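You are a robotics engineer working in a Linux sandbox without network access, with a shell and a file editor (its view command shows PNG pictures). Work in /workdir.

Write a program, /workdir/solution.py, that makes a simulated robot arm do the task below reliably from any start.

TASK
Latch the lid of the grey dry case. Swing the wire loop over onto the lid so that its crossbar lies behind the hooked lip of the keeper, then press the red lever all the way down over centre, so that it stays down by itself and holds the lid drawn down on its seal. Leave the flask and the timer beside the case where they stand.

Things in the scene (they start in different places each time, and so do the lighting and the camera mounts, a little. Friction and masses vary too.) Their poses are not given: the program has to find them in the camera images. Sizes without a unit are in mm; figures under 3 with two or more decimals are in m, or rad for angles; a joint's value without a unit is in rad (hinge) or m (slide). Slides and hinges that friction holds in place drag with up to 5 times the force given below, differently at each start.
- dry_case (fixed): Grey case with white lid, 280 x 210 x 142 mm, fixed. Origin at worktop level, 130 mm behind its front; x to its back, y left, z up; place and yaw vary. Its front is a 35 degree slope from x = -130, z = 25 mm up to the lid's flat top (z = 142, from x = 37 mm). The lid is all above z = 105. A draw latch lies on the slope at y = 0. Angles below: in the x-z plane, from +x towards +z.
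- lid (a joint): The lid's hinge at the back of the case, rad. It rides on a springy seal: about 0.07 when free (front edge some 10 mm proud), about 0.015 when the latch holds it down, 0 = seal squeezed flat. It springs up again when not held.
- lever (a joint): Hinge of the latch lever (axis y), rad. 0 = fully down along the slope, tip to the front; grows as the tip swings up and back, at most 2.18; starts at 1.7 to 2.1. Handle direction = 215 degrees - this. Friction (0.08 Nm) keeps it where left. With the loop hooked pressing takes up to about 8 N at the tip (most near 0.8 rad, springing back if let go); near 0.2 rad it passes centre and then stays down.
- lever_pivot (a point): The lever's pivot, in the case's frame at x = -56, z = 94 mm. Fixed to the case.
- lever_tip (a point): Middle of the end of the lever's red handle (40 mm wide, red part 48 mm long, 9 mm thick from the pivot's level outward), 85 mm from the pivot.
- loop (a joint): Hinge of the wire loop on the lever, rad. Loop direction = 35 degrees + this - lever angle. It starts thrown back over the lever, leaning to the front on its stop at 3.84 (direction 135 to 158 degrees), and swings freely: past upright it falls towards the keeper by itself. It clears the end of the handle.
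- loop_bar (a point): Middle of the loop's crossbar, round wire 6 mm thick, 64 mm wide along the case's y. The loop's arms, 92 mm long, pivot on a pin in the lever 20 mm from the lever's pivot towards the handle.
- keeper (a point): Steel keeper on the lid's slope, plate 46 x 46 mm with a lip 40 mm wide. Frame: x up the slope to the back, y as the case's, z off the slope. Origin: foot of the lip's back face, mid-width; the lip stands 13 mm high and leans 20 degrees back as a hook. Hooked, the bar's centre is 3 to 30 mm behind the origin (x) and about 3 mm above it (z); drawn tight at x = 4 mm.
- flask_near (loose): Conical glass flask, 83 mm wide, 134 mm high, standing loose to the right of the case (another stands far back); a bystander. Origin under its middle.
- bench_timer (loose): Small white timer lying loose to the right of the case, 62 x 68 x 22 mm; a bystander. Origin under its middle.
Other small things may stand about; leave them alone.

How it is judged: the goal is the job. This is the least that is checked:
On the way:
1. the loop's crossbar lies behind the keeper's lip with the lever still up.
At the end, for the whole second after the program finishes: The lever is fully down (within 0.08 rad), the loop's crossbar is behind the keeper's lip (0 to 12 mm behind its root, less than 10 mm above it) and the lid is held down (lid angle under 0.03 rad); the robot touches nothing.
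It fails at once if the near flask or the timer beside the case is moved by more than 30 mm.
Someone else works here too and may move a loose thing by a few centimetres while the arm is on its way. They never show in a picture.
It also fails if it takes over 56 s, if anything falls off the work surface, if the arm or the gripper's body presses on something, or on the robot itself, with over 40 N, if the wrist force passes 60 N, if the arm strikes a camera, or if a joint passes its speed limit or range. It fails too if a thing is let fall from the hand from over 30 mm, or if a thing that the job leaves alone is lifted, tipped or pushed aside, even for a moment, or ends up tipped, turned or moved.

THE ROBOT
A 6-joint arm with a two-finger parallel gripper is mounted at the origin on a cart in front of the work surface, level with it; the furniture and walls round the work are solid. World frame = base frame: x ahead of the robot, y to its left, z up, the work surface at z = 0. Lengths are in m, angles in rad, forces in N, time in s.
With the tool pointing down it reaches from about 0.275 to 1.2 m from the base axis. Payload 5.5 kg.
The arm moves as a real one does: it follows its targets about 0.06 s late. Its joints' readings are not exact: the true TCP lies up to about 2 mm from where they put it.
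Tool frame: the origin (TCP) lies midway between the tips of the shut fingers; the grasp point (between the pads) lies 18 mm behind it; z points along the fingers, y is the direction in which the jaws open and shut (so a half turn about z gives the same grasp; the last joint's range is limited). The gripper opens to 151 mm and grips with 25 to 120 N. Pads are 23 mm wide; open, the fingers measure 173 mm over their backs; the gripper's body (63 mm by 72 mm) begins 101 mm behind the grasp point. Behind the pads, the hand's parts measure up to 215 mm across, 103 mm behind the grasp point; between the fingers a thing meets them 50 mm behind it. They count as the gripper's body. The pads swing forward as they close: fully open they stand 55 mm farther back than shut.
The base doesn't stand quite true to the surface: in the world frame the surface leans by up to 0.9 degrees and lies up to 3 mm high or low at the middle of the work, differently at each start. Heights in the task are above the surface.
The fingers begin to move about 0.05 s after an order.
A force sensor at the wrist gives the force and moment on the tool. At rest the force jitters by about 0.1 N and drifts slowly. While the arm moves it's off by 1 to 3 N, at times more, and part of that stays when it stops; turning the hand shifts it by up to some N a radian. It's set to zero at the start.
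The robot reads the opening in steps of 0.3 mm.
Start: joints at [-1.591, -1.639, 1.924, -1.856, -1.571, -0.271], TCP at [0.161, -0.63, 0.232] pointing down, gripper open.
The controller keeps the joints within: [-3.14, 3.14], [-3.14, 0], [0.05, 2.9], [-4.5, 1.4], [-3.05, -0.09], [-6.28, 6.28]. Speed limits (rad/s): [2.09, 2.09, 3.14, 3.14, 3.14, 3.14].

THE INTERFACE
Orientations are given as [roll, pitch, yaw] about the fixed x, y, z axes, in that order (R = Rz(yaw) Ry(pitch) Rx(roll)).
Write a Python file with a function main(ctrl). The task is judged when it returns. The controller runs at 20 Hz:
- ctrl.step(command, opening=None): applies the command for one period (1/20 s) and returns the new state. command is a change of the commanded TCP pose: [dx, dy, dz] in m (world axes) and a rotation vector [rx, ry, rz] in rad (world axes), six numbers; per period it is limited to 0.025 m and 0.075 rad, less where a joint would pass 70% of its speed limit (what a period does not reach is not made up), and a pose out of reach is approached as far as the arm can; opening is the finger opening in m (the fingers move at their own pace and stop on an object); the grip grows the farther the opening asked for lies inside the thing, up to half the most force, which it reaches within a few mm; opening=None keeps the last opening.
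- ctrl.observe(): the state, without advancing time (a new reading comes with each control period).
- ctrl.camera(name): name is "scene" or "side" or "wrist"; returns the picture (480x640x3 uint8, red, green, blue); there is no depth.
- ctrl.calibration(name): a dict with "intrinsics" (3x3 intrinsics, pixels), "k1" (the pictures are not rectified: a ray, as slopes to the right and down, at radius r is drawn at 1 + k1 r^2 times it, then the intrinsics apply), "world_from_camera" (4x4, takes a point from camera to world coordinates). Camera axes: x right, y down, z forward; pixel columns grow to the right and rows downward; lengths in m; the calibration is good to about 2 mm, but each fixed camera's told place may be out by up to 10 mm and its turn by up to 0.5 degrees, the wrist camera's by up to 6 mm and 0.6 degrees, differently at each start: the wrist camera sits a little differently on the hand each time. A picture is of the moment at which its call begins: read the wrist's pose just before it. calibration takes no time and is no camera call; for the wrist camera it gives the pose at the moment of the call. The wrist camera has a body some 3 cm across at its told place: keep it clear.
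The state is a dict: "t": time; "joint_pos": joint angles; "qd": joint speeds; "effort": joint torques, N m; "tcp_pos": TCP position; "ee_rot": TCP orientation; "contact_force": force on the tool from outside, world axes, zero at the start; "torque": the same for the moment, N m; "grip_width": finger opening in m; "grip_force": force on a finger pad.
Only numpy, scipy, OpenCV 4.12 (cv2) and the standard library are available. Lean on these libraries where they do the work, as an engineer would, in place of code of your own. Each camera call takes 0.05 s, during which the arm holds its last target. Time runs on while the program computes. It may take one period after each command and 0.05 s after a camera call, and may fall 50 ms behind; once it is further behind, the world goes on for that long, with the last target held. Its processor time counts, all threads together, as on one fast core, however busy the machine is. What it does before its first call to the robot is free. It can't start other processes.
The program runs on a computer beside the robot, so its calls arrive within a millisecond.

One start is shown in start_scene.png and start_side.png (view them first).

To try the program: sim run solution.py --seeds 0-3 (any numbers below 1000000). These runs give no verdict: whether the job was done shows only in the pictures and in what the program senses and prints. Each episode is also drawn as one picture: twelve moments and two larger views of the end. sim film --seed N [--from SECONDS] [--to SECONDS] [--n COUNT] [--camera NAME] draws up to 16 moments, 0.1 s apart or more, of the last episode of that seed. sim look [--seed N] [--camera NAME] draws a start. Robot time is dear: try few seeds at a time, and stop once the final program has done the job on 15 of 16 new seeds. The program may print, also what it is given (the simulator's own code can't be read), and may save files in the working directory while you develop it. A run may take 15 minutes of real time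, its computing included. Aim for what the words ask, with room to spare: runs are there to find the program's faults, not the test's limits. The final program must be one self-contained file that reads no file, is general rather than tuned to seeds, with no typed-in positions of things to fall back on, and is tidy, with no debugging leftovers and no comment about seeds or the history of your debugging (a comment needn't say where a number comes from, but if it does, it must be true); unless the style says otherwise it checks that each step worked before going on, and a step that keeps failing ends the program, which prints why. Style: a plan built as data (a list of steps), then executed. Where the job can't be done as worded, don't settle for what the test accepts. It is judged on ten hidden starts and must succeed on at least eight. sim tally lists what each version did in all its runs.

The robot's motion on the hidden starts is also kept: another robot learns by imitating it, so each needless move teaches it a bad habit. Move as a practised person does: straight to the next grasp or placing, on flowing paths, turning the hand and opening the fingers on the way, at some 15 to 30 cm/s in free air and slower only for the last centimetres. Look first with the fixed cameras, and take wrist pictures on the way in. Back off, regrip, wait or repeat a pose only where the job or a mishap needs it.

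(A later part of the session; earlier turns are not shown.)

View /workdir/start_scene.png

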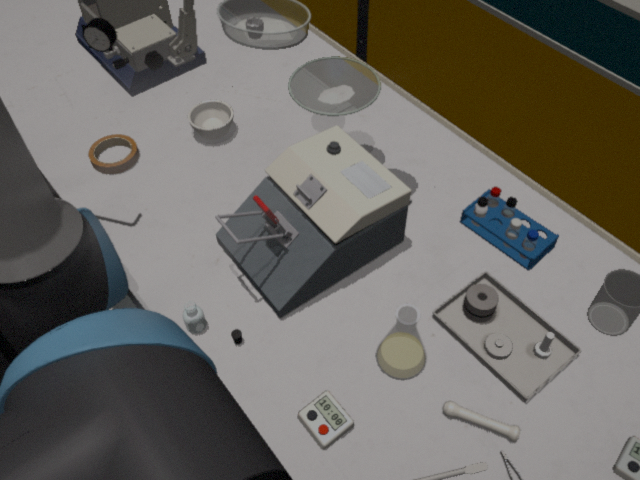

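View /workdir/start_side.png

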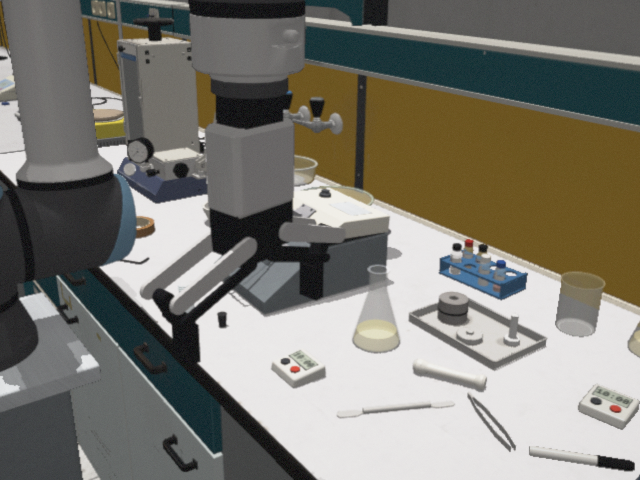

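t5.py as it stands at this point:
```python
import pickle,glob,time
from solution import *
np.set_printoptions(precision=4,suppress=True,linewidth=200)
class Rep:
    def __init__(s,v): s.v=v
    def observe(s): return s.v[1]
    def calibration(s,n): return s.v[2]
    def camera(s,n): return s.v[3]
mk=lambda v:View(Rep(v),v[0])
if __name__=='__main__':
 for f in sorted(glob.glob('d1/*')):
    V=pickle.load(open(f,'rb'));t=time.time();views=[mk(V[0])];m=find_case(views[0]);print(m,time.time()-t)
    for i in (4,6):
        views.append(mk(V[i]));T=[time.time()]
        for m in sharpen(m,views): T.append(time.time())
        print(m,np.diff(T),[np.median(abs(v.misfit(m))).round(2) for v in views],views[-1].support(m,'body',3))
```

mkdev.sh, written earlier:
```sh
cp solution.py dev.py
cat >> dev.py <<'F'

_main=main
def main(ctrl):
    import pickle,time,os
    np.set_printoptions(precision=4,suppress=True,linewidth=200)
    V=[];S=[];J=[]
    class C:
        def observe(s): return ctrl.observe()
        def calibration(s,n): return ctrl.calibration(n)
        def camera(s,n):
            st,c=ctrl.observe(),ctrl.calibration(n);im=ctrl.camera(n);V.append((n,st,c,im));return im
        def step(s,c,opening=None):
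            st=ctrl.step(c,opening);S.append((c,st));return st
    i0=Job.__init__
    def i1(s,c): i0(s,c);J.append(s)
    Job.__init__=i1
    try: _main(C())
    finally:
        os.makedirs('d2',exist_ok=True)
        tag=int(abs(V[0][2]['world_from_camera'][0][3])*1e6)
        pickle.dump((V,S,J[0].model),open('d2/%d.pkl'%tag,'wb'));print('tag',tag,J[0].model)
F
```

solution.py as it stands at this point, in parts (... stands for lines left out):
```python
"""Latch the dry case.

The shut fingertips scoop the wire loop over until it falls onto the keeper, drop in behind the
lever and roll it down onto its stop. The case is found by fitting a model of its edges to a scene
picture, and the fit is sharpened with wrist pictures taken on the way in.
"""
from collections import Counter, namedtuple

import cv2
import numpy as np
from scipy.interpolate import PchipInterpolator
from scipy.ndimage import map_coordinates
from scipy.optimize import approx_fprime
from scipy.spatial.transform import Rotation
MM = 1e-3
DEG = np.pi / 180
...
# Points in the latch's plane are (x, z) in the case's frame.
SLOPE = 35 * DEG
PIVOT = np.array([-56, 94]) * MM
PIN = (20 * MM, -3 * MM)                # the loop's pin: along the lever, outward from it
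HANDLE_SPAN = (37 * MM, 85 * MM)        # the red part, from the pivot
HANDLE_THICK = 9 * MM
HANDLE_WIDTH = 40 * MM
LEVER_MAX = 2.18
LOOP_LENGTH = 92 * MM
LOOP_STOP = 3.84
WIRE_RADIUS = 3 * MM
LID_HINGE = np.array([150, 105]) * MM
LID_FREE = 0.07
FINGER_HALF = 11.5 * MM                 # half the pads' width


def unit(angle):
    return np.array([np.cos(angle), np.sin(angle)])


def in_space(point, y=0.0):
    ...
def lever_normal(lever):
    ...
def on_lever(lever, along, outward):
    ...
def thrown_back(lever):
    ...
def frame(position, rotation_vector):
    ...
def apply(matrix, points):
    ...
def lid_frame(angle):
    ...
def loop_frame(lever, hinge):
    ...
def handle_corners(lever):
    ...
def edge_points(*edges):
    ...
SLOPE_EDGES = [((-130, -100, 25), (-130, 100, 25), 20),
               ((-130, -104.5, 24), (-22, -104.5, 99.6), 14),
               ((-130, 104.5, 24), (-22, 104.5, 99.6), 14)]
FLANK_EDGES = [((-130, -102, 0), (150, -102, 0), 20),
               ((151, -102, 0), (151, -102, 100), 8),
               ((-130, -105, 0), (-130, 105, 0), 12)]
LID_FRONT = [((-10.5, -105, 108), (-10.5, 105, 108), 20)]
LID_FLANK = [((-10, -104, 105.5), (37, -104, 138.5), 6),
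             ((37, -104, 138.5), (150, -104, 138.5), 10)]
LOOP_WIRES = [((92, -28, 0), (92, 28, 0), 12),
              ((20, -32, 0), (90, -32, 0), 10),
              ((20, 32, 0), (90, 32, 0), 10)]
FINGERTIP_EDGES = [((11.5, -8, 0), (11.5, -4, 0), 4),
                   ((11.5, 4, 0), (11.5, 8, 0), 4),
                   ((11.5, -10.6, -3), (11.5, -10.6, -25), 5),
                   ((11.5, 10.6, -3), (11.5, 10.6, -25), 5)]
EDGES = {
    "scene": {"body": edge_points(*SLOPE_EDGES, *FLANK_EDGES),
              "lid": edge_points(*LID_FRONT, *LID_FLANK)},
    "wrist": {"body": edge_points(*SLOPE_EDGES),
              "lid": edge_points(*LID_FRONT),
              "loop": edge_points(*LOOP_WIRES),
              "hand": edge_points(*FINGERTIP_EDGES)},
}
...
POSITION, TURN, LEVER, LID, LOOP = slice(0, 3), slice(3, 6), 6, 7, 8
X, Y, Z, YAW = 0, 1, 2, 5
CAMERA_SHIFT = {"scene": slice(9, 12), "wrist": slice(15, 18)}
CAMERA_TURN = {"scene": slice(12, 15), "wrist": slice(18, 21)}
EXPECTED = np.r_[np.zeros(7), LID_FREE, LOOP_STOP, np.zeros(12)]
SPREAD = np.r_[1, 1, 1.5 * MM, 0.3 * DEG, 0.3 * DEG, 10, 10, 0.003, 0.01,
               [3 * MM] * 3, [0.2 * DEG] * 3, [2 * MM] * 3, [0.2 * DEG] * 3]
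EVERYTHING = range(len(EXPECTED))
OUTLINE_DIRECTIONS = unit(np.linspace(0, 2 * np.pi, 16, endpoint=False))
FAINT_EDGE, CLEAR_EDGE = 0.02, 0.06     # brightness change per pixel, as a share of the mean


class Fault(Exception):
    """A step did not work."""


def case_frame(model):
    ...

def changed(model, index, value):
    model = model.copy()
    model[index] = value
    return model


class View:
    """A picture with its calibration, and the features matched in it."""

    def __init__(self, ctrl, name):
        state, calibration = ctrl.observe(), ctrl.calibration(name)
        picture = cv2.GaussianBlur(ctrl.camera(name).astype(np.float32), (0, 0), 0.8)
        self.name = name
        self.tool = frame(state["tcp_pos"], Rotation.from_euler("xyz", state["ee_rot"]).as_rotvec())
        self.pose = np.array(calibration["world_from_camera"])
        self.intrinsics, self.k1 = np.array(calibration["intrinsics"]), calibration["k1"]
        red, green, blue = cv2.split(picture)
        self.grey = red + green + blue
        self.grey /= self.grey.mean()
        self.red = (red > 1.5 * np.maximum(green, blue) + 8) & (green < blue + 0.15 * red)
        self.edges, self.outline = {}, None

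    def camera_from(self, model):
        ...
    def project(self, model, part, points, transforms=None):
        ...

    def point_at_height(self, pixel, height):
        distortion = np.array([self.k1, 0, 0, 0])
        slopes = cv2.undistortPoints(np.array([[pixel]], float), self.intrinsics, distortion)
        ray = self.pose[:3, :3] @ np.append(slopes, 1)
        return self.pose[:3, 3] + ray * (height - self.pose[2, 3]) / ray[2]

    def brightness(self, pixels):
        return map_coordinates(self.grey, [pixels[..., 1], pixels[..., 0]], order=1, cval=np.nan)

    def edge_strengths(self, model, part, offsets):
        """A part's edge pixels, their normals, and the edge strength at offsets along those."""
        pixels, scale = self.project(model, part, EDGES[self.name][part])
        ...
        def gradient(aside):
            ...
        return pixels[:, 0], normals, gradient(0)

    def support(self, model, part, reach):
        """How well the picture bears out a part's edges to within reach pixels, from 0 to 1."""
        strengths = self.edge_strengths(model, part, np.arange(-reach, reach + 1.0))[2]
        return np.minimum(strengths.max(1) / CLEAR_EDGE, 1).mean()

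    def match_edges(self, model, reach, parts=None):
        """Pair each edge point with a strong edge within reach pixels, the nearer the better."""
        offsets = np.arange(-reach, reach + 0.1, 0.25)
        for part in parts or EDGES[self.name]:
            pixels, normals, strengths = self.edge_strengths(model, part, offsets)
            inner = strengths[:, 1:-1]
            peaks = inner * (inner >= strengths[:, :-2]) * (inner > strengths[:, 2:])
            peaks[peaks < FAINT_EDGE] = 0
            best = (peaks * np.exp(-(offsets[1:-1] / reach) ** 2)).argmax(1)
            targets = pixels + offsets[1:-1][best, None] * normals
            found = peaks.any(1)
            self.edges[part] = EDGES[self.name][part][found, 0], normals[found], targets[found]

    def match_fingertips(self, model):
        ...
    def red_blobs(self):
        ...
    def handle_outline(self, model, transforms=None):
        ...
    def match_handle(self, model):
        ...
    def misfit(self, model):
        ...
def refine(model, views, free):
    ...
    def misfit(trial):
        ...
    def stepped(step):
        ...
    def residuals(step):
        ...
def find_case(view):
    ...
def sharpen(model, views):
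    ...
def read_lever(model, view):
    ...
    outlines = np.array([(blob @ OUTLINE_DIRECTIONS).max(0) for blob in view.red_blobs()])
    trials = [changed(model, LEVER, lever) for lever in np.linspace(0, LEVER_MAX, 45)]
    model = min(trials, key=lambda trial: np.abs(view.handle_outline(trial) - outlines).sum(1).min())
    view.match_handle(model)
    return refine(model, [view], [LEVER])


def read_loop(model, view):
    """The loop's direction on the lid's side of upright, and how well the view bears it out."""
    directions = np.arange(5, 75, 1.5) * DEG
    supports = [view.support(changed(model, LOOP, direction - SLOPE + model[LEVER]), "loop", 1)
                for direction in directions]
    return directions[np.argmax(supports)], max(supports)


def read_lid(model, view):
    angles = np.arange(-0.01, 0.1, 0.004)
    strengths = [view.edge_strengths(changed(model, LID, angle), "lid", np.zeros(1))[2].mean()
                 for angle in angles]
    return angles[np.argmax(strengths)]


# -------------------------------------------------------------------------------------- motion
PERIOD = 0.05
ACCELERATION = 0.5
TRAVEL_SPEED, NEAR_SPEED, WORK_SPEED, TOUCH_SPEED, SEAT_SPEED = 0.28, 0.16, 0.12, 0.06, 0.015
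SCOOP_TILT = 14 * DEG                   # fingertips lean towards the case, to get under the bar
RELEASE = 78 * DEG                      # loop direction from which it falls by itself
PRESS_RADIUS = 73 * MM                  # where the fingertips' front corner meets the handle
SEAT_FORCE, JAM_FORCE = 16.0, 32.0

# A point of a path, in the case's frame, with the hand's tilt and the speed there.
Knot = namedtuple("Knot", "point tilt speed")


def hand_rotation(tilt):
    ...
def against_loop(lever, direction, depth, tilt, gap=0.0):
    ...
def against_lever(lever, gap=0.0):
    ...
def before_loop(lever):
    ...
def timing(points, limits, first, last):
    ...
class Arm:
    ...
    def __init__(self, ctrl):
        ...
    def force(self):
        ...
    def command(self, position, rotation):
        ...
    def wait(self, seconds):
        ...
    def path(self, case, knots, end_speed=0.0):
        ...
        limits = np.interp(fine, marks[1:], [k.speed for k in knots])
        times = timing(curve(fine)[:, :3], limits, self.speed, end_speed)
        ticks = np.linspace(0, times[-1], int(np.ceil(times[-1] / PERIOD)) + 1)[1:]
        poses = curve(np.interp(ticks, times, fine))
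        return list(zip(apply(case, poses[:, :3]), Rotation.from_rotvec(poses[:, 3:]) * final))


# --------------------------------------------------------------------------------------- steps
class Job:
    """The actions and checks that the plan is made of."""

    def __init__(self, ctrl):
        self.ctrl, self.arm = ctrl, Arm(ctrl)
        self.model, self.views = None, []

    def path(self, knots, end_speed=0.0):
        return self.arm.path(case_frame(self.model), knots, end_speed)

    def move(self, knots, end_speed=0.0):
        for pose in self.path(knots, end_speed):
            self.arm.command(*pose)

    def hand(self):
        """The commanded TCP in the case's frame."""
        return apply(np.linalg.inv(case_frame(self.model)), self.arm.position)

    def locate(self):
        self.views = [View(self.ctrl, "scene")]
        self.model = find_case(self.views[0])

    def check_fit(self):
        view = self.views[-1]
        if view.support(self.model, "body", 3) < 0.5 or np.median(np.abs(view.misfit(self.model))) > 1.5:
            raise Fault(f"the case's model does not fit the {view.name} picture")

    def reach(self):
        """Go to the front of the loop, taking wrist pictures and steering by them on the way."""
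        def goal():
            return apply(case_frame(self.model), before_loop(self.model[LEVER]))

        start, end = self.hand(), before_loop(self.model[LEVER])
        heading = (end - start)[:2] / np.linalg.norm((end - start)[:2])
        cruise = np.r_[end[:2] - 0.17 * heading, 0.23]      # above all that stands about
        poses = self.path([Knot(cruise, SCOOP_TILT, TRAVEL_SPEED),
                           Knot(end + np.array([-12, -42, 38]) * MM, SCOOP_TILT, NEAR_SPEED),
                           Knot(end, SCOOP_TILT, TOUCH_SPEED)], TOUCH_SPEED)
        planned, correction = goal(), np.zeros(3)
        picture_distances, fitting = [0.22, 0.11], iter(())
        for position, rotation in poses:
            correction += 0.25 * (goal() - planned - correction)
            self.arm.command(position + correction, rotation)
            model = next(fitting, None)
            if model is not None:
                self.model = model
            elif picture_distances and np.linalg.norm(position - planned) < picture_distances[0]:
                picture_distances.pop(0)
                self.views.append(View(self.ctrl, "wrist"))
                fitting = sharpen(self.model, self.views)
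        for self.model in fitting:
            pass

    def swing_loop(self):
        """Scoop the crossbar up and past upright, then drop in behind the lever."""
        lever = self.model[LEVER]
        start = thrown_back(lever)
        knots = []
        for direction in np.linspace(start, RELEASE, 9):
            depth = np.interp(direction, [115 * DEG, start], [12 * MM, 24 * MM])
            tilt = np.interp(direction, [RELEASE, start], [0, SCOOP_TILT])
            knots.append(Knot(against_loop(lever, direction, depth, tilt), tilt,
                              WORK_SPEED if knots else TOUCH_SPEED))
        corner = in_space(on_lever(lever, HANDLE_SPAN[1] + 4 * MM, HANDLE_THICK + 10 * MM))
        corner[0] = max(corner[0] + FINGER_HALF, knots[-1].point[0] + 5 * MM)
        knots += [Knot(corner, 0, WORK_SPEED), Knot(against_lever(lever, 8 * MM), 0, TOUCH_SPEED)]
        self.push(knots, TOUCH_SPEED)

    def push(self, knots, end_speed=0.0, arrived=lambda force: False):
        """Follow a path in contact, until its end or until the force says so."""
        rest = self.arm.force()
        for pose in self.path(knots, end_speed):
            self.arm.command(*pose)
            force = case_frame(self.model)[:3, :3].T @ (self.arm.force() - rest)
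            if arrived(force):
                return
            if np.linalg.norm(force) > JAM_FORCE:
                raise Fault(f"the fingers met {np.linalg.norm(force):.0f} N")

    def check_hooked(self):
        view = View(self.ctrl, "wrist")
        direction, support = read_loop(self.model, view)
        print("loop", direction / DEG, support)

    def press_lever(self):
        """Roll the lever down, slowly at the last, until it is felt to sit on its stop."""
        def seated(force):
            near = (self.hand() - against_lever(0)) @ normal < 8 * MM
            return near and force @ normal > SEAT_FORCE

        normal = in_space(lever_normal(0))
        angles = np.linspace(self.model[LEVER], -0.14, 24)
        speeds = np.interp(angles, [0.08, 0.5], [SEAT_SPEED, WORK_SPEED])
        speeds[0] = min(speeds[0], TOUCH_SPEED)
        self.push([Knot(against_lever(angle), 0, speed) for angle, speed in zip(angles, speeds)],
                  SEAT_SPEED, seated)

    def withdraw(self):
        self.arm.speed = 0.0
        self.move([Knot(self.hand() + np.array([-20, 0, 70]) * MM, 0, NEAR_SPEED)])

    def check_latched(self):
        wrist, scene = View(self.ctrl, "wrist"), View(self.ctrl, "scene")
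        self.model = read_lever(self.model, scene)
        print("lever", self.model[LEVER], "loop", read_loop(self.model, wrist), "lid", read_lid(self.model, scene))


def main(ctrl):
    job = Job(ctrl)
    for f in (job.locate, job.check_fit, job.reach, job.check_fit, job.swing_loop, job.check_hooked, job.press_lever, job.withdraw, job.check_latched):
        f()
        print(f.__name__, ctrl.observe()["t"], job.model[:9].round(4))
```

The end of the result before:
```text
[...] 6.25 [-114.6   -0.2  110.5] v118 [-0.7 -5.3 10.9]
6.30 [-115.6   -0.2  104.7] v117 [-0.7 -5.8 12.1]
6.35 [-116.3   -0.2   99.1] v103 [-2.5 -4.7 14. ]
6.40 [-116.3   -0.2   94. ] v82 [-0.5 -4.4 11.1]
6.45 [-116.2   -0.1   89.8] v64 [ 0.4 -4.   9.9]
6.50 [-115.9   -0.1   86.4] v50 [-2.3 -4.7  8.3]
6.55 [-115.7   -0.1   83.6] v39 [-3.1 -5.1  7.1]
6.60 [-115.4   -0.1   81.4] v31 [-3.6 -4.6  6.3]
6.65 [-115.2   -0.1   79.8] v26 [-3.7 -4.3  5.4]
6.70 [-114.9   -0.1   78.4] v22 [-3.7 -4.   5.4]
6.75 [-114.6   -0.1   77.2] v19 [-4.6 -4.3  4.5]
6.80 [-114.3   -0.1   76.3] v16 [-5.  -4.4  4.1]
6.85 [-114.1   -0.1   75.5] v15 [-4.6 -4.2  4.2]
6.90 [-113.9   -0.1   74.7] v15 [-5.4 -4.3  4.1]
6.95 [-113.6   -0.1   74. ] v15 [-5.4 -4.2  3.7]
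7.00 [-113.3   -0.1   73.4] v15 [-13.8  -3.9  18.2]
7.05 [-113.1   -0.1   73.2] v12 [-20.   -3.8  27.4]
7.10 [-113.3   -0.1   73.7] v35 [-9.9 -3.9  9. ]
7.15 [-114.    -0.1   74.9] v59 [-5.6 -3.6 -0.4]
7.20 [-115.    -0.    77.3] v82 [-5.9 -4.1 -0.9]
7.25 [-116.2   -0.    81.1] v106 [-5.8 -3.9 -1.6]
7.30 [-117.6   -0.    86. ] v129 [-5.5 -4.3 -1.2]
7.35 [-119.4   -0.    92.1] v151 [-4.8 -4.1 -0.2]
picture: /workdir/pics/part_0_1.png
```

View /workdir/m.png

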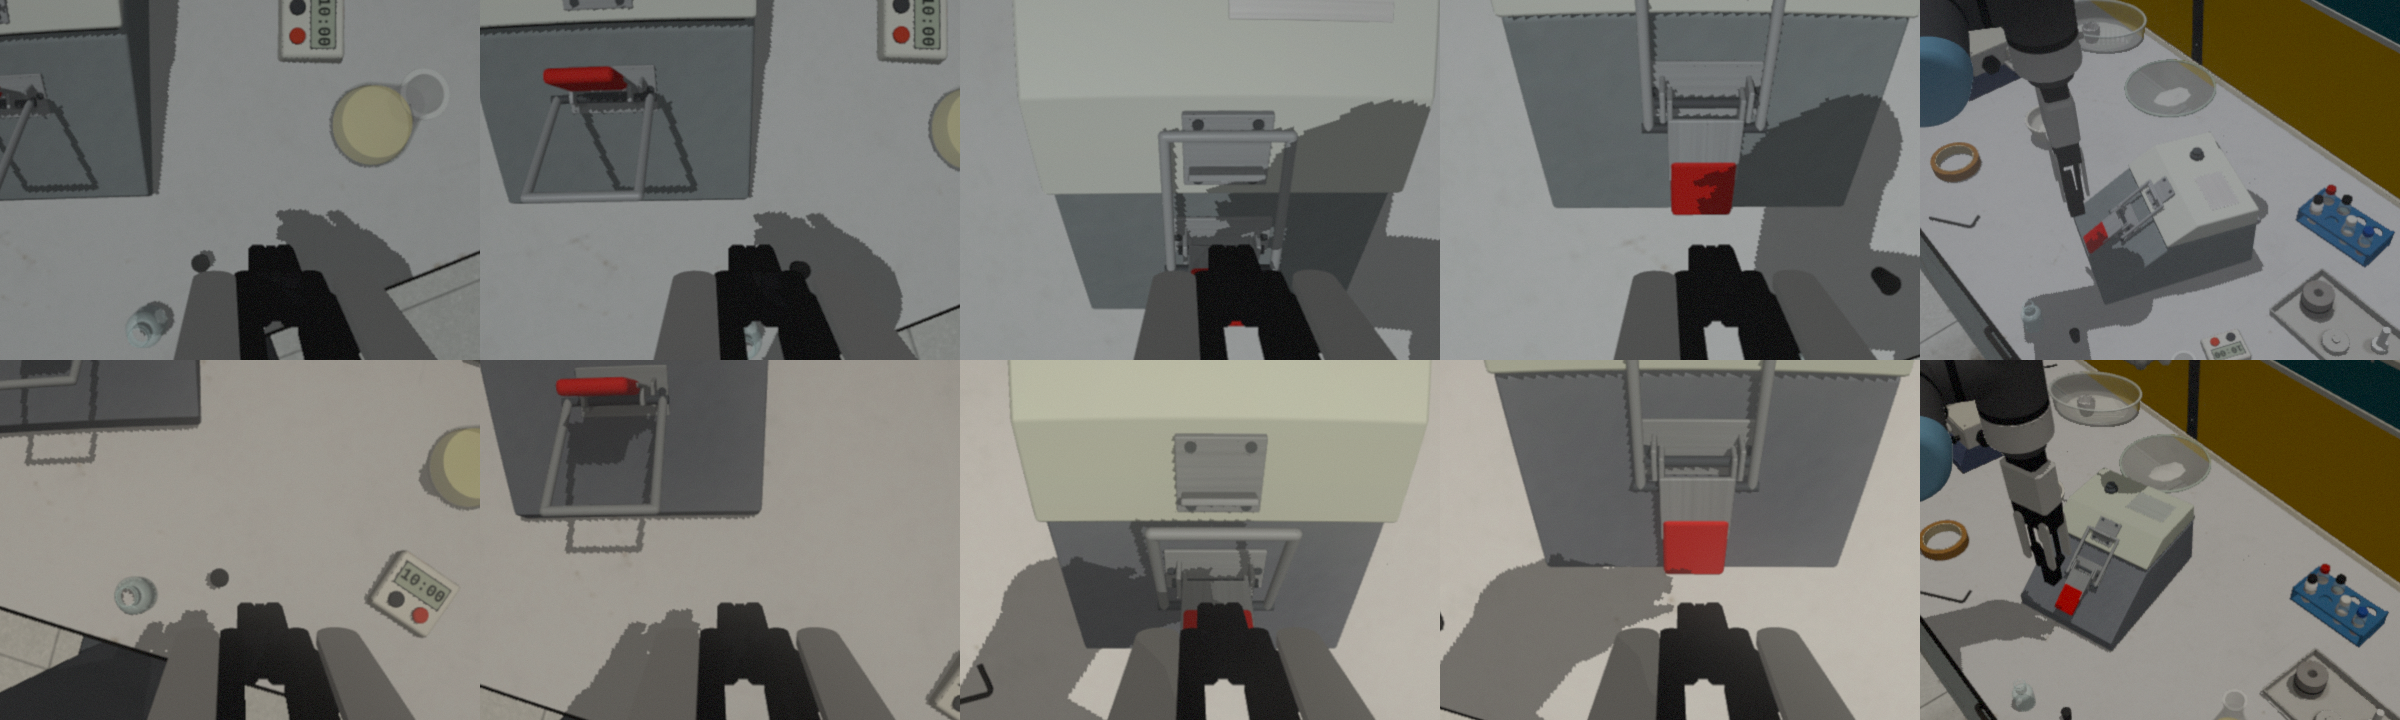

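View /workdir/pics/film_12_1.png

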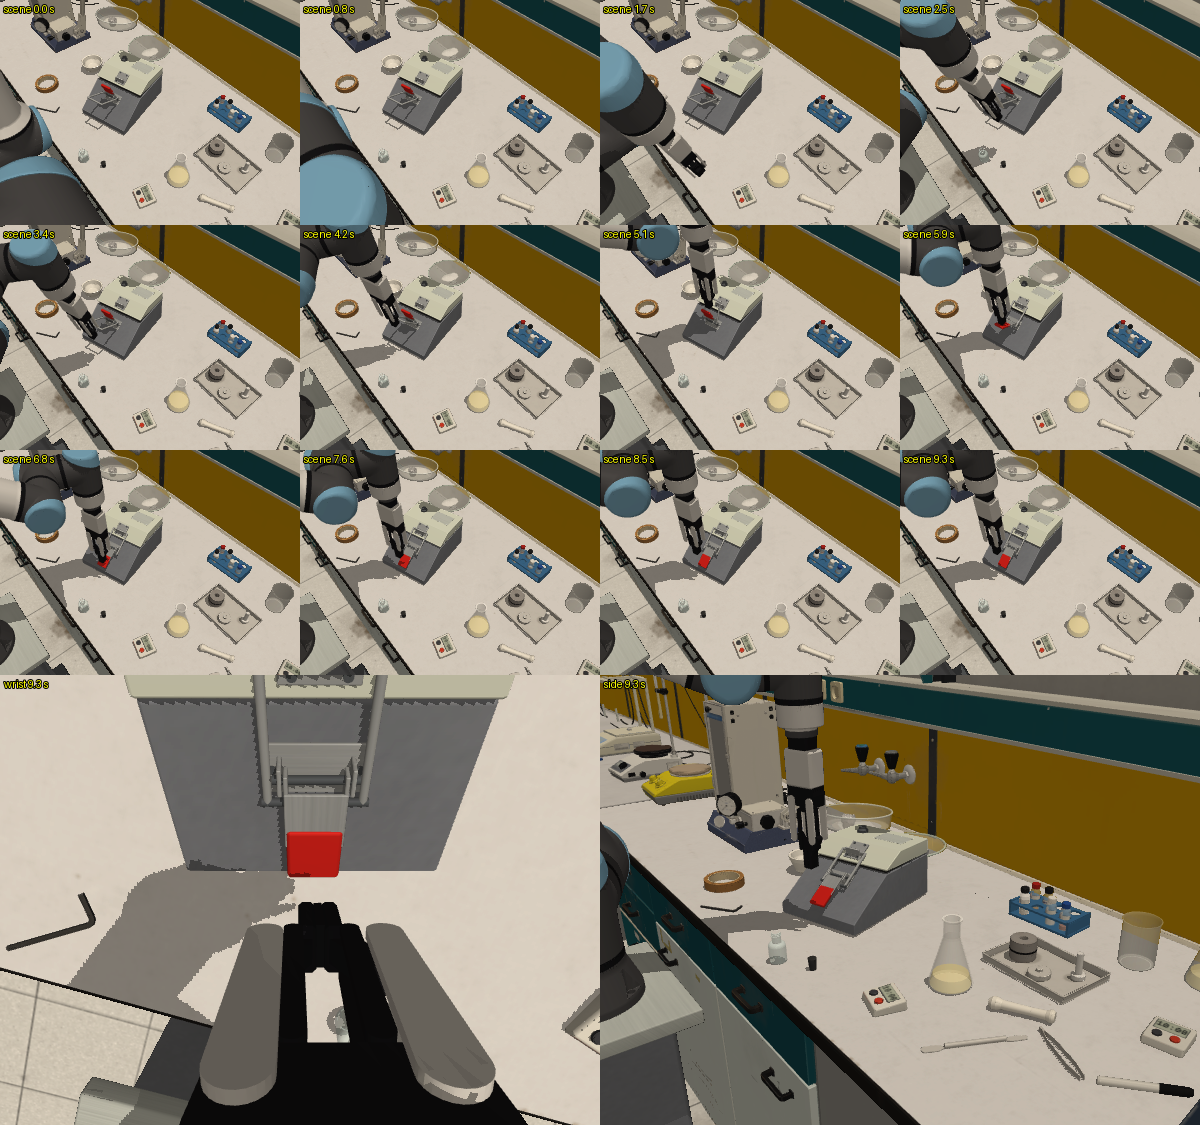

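```bash
cd /workdir; python3 - <<'E'
s=open('solution.py').read()
s=s[:s.index('# --------------------------------------------------------------------------------------- steps')]
s=s.replace("from collections import Counter, namedtuple","from collections import namedtuple")
s=s.replace("LID_FREE = 0.07\n","LID_FREE, LID_HELD = 0.07, 0.015\nKEEPER = np.array([5, 123]) * MM        # foot of the lip's back face, with the lid at 0\n")
s=s.replace('''        state, calibration = ctrl.observe(), ctrl.calibration(name)
        picture = cv2.GaussianBlur(ctrl.camera(name).astype(np.float32), (0, 0), 0.8)
        self.name = name
        self.tool = frame(state["tcp_pos"], Rotation.from_euler("xyz", state["ee_rot"]).as_rotvec())
        self.pose = np.array(calibration["world_from_camera"])
        self.intrinsics, self.k1 = np.array(calibration["intrinsics"]), calibration["k1"]
        red, green, blue = cv2.split(picture)
        self.grey = red + green + blue
        self.grey /= self.grey.mean()
        self.red = (red > 1.5 * np.maximum(green, blue) + 8) & (green < blue + 0.15 * red)
        self.edges, self.outline = {}, None
''','''        state, calibration = ctrl.observe(), ctrl.calibration(name)
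        self.name = name
        self.tool = frame(state["tcp_pos"], Rotation.from_euler("xyz", state["ee_rot"]).as_rotvec())
        self.pose = np.array(calibration["world_from_camera"])
        self.intrinsics, self.k1 = np.array(calibration["intrinsics"]), calibration["k1"]
''').replace('''class View:
    """A picture with its calibration, and the features matched in it."""''','''class Camera:
    """A camera's calibration at one moment."""''')
s=s.replace('''    def brightness(self''','''    def frames_handle(self, model):
        """Whether the handle is well within the picture."""
        pixels, _ = self.project(model, "body", handle_corners(model[LEVER]))
        return np.all((pixels > FRAME_MARGIN) & (pixels < PICTURE_SIZE - FRAME_MARGIN))


class View(Camera):
    """A picture with its calibration, and the features matched in it."""

    def __init__(self, ctrl, name):
        super().__init__(ctrl, name)
        picture = cv2.GaussianBlur(ctrl.camera(name).astype(np.float32), (0, 0), 0.8)
        red, green, blue = cv2.split(picture)
        self.grey = red + green + blue
        self.grey /= self.grey.mean()
        self.red = (red > 1.5 * np.maximum(green, blue) + 8) & (green < blue + 0.15 * red)
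        self.edges, self.outline = {}, None

    def brightness(self''')
s=s.replace("FAINT_EDGE, CLEAR_EDGE =","PICTURE_SIZE, FRAME_MARGIN = np.array([640, 480]), 45\nFAINT_EDGE, CLEAR_EDGE =")
s=s.replace("reach, parts=None","reach").replace("in parts or EDGES","in EDGES")
a=s.index("def read_loop");b=s.index("def read_lid")
s=s[:a]+'''def read_bar(model, view):
    """Where the view shows the crossbar: (behind, above) the foot of the keeper's lip, or None."""
    trials = [changed(model, LOOP, direction - SLOPE + model[LEVER])
              for direction in np.arange(10, 75) * DEG]
    supports = [view.support(trial, "loop", 1) for trial in trials]
    if max(supports) < 0.5:
        return None
    best = trials[np.argmax(supports)]
    lid_from_loop = np.linalg.inv(lid_frame(best[LID])) @ loop_frame(best[LEVER], best[LOOP])
    offset = apply(lid_from_loop, np.array([LOOP_LENGTH, 0, 0]))[::2] - KEEPER
    return offset @ unit(SLOPE), offset @ unit(SLOPE + np.pi / 2)


def is_hooked(model, view):
    bar = read_bar(model, view)
    return bar is not None and bar[0] > 0 and bar[1] < 10 * MM


'''+s[b:]
s=s.replace('''def read_lid(model, view):
    angles = np.arange(-0.01, 0.1, 0.004)
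    strengths = [view.edge_strengths(changed(model, LID, angle), "lid", np.zeros(1))[2].mean()
                 for angle in angles]
    return angles[np.argmax(strengths)]''','''def read_lid(model, view):
    """The model with the lid at the angle that the view shows."""
    trials = [changed(model, LID, angle) for angle in np.arange(0, 0.1, 0.004)]
    return max(trials, key=lambda trial: view.edge_strengths(trial, "lid", np.zeros(1))[2].mean())''')
s=s.replace("0.12, 0.06, 0.015","0.12, 0.06, 0.01").replace("SEAT_FORCE, JAM_FORCE = 16.0, 32.0","CRUISE_HEIGHT = 0.23                    # well above the latch and the flask\nSEAT_FORCE = 8.0                        # rise that tells that the lever is on its stop\nJAM_FORCE = 32.0")
s+='''# --------------------------------------------------------------------------------------- steps
class Job:
    """The actions and checks that the plan is made of."""

    def __init__(self, ctrl):
        self.ctrl, self.arm = ctrl, Arm(ctrl)
        self.model, self.views = None, []

    def hand(self):
        """The commanded TCP in the case's frame."""
        return apply(np.linalg.inv(case_frame(self.model)), self.arm.position)

    def follow(self, knots, end_speed=0.0):
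        """Move along the knots, yielding each period the force on the hand in the case's frame."""
        case, rest = case_frame(self.model), self.arm.force()
        for pose in self.arm.path(case, knots, end_speed):
            self.arm.command(*pose)
            force = case[:3, :3].T @ (self.arm.force() - rest)
            yield force
            if np.linalg.norm(force) > JAM_FORCE and np.linalg.norm(force + rest) > JAM_FORCE / 2:
                raise Fault(f"the fingers jammed with {np.linalg.norm(force):.0f} N")

    def move(self, knots, end_speed=0.0):
        for _ in self.follow(knots, end_speed):
            pass

    def locate(self):
        self.views = [View(self.ctrl, "scene")]
        self.model = find_case(self.views[0])

    def reach(self):
        """Go to the front of the loop, taking two wrist pictures and steering by them on the way."""
        def goal():
            return apply(case_frame(self.model), before_loop(self.model[LEVER]))

        end = before_loop(self.model[LEVER])
        back = (self.hand() - end)[:2]
        aside = np.clip(back[1] / 4, -40 * MM, 40 * MM)
        knots = [Knot(end + [-12 * MM, aside, 38 * MM], SCOOP_TILT, NEAR_SPEED),
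                 Knot(end, SCOOP_TILT, TOUCH_SPEED)]
        if np.linalg.norm(back) > 0.2:
            descent = np.r_[end[:2] + 0.17 * back / np.linalg.norm(back), CRUISE_HEIGHT]
            knots.insert(0, Knot(descent, SCOOP_TILT, TRAVEL_SPEED))

        planned, correction = goal(), np.zeros(3)
        picture_ranges, fitting = [0.22, 0.09], iter(())
        for position, rotation in self.arm.path(case_frame(self.model), knots, TOUCH_SPEED):
            correction += 0.25 * (goal() - planned - correction)
            self.arm.command(position + correction, rotation)
            model = next(fitting, None)
            if model is not None:
                self.model = model
            elif (picture_ranges and np.linalg.norm(position - planned) < picture_ranges[0]
                  and Camera(self.ctrl, "wrist").frames_handle(self.model)):
                picture_ranges.pop(0)
                self.views.append(View(self.ctrl, "wrist"))
                fitting = sharpen(self.model, self.views)
        for model in fitting:
            self.model = model
        if self.views[-1].name != "wrist":
            raise Fault("the handle never came into the wrist camera's view")

    def swing_loop(self):
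        """Scoop the crossbar up and past upright, then drop in behind the lever as it falls."""
        lever = self.model[LEVER]
        start = thrown_back(lever)
        knots = []
        for direction in np.linspace(start, RELEASE, 9):
            depth = np.interp(direction, [115 * DEG, start], [12 * MM, 24 * MM])
            tilt = np.interp(direction, [RELEASE, start], [0, SCOOP_TILT])
            knots.append(Knot(against_loop(lever, direction, depth, tilt), tilt,
                              WORK_SPEED if knots else TOUCH_SPEED))
        corner = in_space(on_lever(lever, HANDLE_SPAN[1] + 4 * MM, HANDLE_THICK + 10 * MM))
        corner[0] = max(corner[0] + FINGER_HALF, knots[-1].point[0] + 8 * MM)
        self.move(knots + [Knot(corner, 0, TOUCH_SPEED),
                           Knot(against_lever(lever, 8 * MM), 0, TOUCH_SPEED / 2)])

    def press_lever(self):
        """Roll the lever down, slowly at the last, until it is felt to sit on its stop."""
        angles = np.linspace(self.model[LEVER], -0.2, 24)
        speeds = np.interp(angles, [0.06, 0.5], [SEAT_SPEED, WORK_SPEED])
        speeds[0] = min(speeds[0], TOUCH_SPEED)
        knots = [Knot(against_lever(angle), 0, speed) for angle, speed in zip(angles, speeds)]
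        normal, lightest = in_space(lever_normal(0)), np.inf
        for force in self.follow(knots):
            if (self.hand() - against_lever(0)) @ normal < 8 * MM:      # past centre
                lightest = min(lightest, force @ normal)
                if force @ normal > lightest + SEAT_FORCE:
                    return
        raise Fault("the lever's stop was not felt")

    def lift(self):
        """Straight up off whatever the fingers are on, to where the wrist camera sees the keeper."""
        self.arm.speed = TOUCH_SPEED / 2
        self.move([Knot(self.hand() + np.array([15, 0, 90]) * MM, 0, NEAR_SPEED)])

    def back_off(self):
        """Rise and go to a vantage point in front of the latch."""
        hand = self.hand()
        vantage = np.array([before_loop(self.model[LEVER])[0] - 15 * MM, 0, CRUISE_HEIGHT + 0.02])
        self.move([Knot(np.array([hand[0], hand[1], CRUISE_HEIGHT]), 0, NEAR_SPEED),
                   Knot(vantage, SCOOP_TILT, NEAR_SPEED)])

    def return_to_lever(self):
        """See where the lever has got to and come at its pressing face again."""
        self.model = read_lever(self.model, View(self.ctrl, "scene"))
        lever = self.model[LEVER]
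        if lever < LEVER_DOWN:
            raise Fault("the lever is already down, and pressing again would not help")
        over = against_lever(lever, 12 * MM) + [0, 0, 30 * MM]
        self.move([Knot(over, 0, NEAR_SPEED), Knot(against_lever(lever, 8 * MM), 0, TOUCH_SPEED)])

    def check_fit(self):
        view = self.views[-1]
        misfit = np.median(np.abs(view.misfit(self.model)))
        if view.support(self.model, "body", 3) < 0.5 or misfit > 1.5:
            raise Fault(f"the case's model does not fit the {view.name} picture")

    def check_hooked(self):
        for _ in range(5):              # the loop may still be falling
            if is_hooked(self.model, View(self.ctrl, "wrist")):
                return
            self.arm.wait(0.1)
        raise Fault("the crossbar is not seen behind the keeper's lip")

    def check_latched(self):
        scene = View(self.ctrl, "scene")
        seen = read_lid(read_lever(self.model, scene), scene)
        if seen[LEVER] > LEVER_DOWN:
            raise Fault(f"the lever stands at {seen[LEVER]:.2f} rad")
        if seen[LID] > (LID_FREE + LID_HELD) / 2:
            raise Fault(f"the lid stands at {seen[LID]:.3f} rad")
        if not is_hooked(seen, View(self.ctrl, "wrist")):
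            raise Fault("the crossbar is not seen behind the keeper's lip")


# ---------------------------------------------------------------------------------------- plan
# A step's work is its action and then its check; its recovery leads back to where it starts.
Step = namedtuple("Step", "name work recovery")
ATTEMPTS = 3
PLAN = [
    Step("find the case", [Job.locate, Job.check_fit], []),
    Step("reach to the front of the loop", [Job.reach, Job.check_fit], [Job.back_off, Job.locate]),
    Step("swing the loop onto the keeper", [Job.swing_loop, Job.check_hooked],
         [Job.back_off, Job.locate, Job.reach, Job.check_fit]),
    Step("press the lever onto its stop", [Job.press_lever], [Job.lift, Job.return_to_lever]),
    Step("let go of the latched lid", [Job.lift, Job.check_latched],
         [Job.return_to_lever, Job.press_lever]),
]


def execute(step, job):
    """Carry out a step, recovering and trying again if it fails. Returns whether it worked."""
    for attempt in range(ATTEMPTS):
        try:
            for action in (step.recovery if attempt else []) + step.work:
                action(job)
            return True
        except Fault as fault:
            print(f"{step.name}, attempt {attempt + 1}: {fault}")
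    return False


def main(ctrl):
    job = Job(ctrl)
    for step in PLAN:
        if not execute(step, job):
            print(f"Stopped: could not {step.name}.")
            return
    print("The lid is latched.")
'''
s=s.replace("LEVER_MAX = 2.18","LEVER_DOWN, LEVER_MAX = 0.06, 2.18")
s=s.replace('''            if np.linalg.norm(force) > JAM_FORCE and np.linalg.norm(force + rest) > JAM_FORCE / 2:
''','''            if guarded and np.linalg.norm(force) > JAM_FORCE:
''').replace("def follow(self, knots, end_speed=0.0):","def follow(self, knots):").replace("self.arm.path(case, knots, end_speed):\n            self.arm.command(*pose)\n            force","self.arm.path(case, knots):\n            self.arm.command(*pose)\n            force").replace("if guarded and np","if np")
s=s.replace('''    def move(self, knots, end_speed=0.0):
        for _ in self.follow(knots, end_speed):
            pass
''','''    def move(self, knots):
        for _ in self.follow(knots):
            pass

    def retreat(self, knots):
        """Move away briskly from any contact; the force falling off is no jam."""
        self.arm.speed = TOUCH_SPEED / 2
        for pose in self.arm.path(case_frame(self.model), knots):
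            self.arm.command(*pose)
''')
s=s.replace('''        self.arm.speed = TOUCH_SPEED / 2
        self.move([Knot(self.hand() +''','''        self.retreat([Knot(self.hand() +''').replace('''        self.move([Knot(np.array([hand[0], hand[1], CRUISE_HEIGHT]), 0, NEAR_SPEED),
                   Knot(vantage''','''        self.retreat([Knot(np.array([hand[0], hand[1], CRUISE_HEIGHT]), 0, NEAR_SPEED),
                      Knot(vantage''').replace("Straight up off whatever the fingers are on, to where","Rise off the lever, to where")
open('solution.py','w').write(s)
E
rm -rf d2old; mv d2 d2old; sh mkdev.sh; sim run dev.py --seeds 2-7
cat > t7.py <<'E'
from t5 import *
import sys
O=[]
for f in sorted(glob.glob('d2/*'),key=lambda f:__import__('os').path.getmtime(f))[-int(sys.argv[1]):]:
    V,S,m=pickle.load(open(f,'rb'));Ci=np.linalg.inv(case_frame(m));W=[mk(v) for v in V]
    P=np.array([apply(Ci,s['tcp_pos']) for c,s in S]);n=in_space(lever_normal(0));i=len(P)-25+np.argmin(P[-25:,2])
    sup=lambda mm,v:max(v.support(changed(mm,LOOP,d*DEG-SLOPE+mm[LEVER]),'loop',1) for d in range(10,75))
    seen=read_lid(read_lever(m,W[-2]),W[-2])
    F=np.array([s['contact_force'] for c,s in S]);T=np.array([s['t'] for c,s in S]);sw=(T>V[2][1]['t']+.7)&(T<V[3][1]['t'])
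    print(f[3:],m[[0,1,2,5,6]].round(3),'n',len(V),'seat %.1f'%((P[i]-against_lever(0))@n*1e3),'swingF %.1f'%np.linalg.norm(F[sw]-F[sw][0],axis=1).max(),
      'fit',[(round(float(v.support(m,'body',3)),2)) for v in W[:3]],'bar',[(np.array(read_bar(m,v) or 0)*1e3).round(0).tolist() for v in W[3:-2]],'%.2f'%sup(m,W[-3]),
      '| lever %.3f lid %.3f lid0 %.3f'%(seen[LEVER],seen[LID],read_lid(m,W[0])[LID]),(np.array(read_bar(seen,W[-1]) or 0)*1e3).round(0),'%.2f'%sup(seen,W[-1]))
    O.append(np.hstack([cv2.resize(V[k][3][...,::-1],(400,300),interpolation=cv2.INTER_AREA) for k in (1,2,-3,-1)]+[V[-2][3][50:350,100:500,::-1]]))
cv2.imwrite('m.png',np.vstack(O[:8]))
if len(O)>8: cv2.imwrite('m2.png',np.vstack(O[8:]))
E
python3 t7.py 6
```

View /workdir/m.png

```text
seed 2: ran (9.46 s, 0.06 s of it while the program computed)
  peaks (forces smoothed over 0.04 s; joint_speed as a share of its limit): {'wrist_N': 13.11, 'joint_speed': 0.38}
  printed:
    The lid is latched.
    tag 148499 [ 0.5793 -0.0765 -0.0018  0.0038 -0.0002 -0.2871  1.9451  0.0697  3.8546  0.0033  0.0007 -0.0001 -0.0035  0.006  -0.001  -0.0013 -0.0037 -0.0023  0.0028  0.0033 -0.0004]
seed 3: ran (12.1 s)
  peaks (forces smoothed over 0.04 s; joint_speed as a share of its limit): {'wrist_N': 20.76, 'joint_speed': 0.62}
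  printed:
    reach to the front of the loop, attempt 1: the handle never came into the wrist camera's view
    The lid is latched.
    tag 148130 [ 0.5676 -0.0872 -0.0008 -0.0001 -0.0051  0.0618  1.7365  0.0696  3.8411  0.002   0.0018  0.0041  0.005  -0.0009  0.0016 -0.0007 -0.0005 -0.0004  0.001   0.0063  0.0022]
seed 4: ran (9.66 s, 0.06 s of it while the program computed)
  peaks (forces smoothed over 0.04 s; joint_speed as a share of its limit): {'wrist_N': 12.12, 'joint_speed': 0.42}
  printed:
    The lid is latched.
    tag 176127 [ 0.6148 -0.0377 -0.0001 -0.0037  0.0092 -0.2908  1.9557  0.0724  3.8539  0.0024  0.0007  0.0033  0.0001  0.0039  0.0004  0.0011  0.003  -0.0013  0.0047  0.0007  0.0077]
seed 5: ran (9.95 s)
  peaks (forces smoothed over 0.04 s; joint_speed as a share of its limit): {'wrist_N': 16.75, 'joint_speed': 0.43}
  printed:
    The lid is latched.
    tag 165920 [ 0.6062  0.0132  0.0005  0.0069  0.0057 -0.1456  1.7395  0.0716  3.8309 -0.0002  0.0002  0.0007 -0.0005  0.0005  0.0003 -0.0012  0.0041  0.0004 -0.0009  0.002  -0.0004]
seed 6: ran (9.5 s)
  peaks (forces smoothed over 0.04 s; joint_speed as a share of its limit): {'wrist_N': 10.35, 'joint_speed': 0.36}
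  printed:
    The lid is latched.
    tag 185586 [ 0.5947 -0.0676  0.0022  0.0011  0.0063 -0.0831  2.1084  0.0672  3.8557  0.0023  0.0032 -0.0008 -0.0044 -0.0014  0.0003 -0.0009 -0.0006  0.0042  0.0059  0.0009  0.0029]
seed 7: ran (9.9 s, 0.05 s of it while the program computed)
  peaks (forces smoothed over 0.04 s; joint_speed as a share of its limit): {'wrist_N': 14.93, 'joint_speed': 0.48}
  printed:
    The lid is latched.
    tag 135511 [ 0.5968  0.0308  0.0014  0.0079  0.0032 -0.1917  1.8223  0.07    3.8505  0.0016 -0.0001  0.002  -0.0002  0.0025 -0.0011  0.0022 -0.0002  0.0013  0.0043  0.0008  0.0085]
seed 2 drawn, picture: /workdir/pics/film_18_2.png
seed 3 drawn, picture: /workdir/pics/film_18_3.png
seed 4 drawn, picture: /workdir/pics/film_18_4.png
seed 5 drawn, picture: /workdir/pics/film_18_5.png
seed 6 drawn, picture: /workdir/pics/film_18_6.png
seed 7 drawn, picture: /workdir/pics/film_18_7.png
6 run
165920.pkl [ 0.606  0.013  0.001 -0.146  1.74 ] n 5 seat -1.9 swingF 17.2 fit [1.0, 0.98, 0.66] bar [] 0.68 | lever -0.015 lid 0.028 lid0 0.076 [ 2. -1.] 0.66
176127.pkl [ 0.615 -0.038 -0.    -0.291  1.956] n 6 seat 0.5 swingF 3.0 fit [0.99, 0.99, 1.0] bar [[20.0, 1.0]] 0.78 | lever -0.003 lid 0.028 lid0 0.076 [3. 4.] 0.88
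Traceback (most recent call last):
  File "/workdir/t7.py", line 10, in <module>
    print(f[3:],m[[0,1,2,5,6]].round(3),'n',len(V),'seat %.1f'%((P[i]-against_lever(0))@n*1e3),'swingF %.1f'%np.linalg.norm(F[sw]-F[sw][0],axis=1).max(),
                                                                                                                                  ~~~~~^^^
IndexError: index 0 is out of bounds for axis 0 with size 0
```

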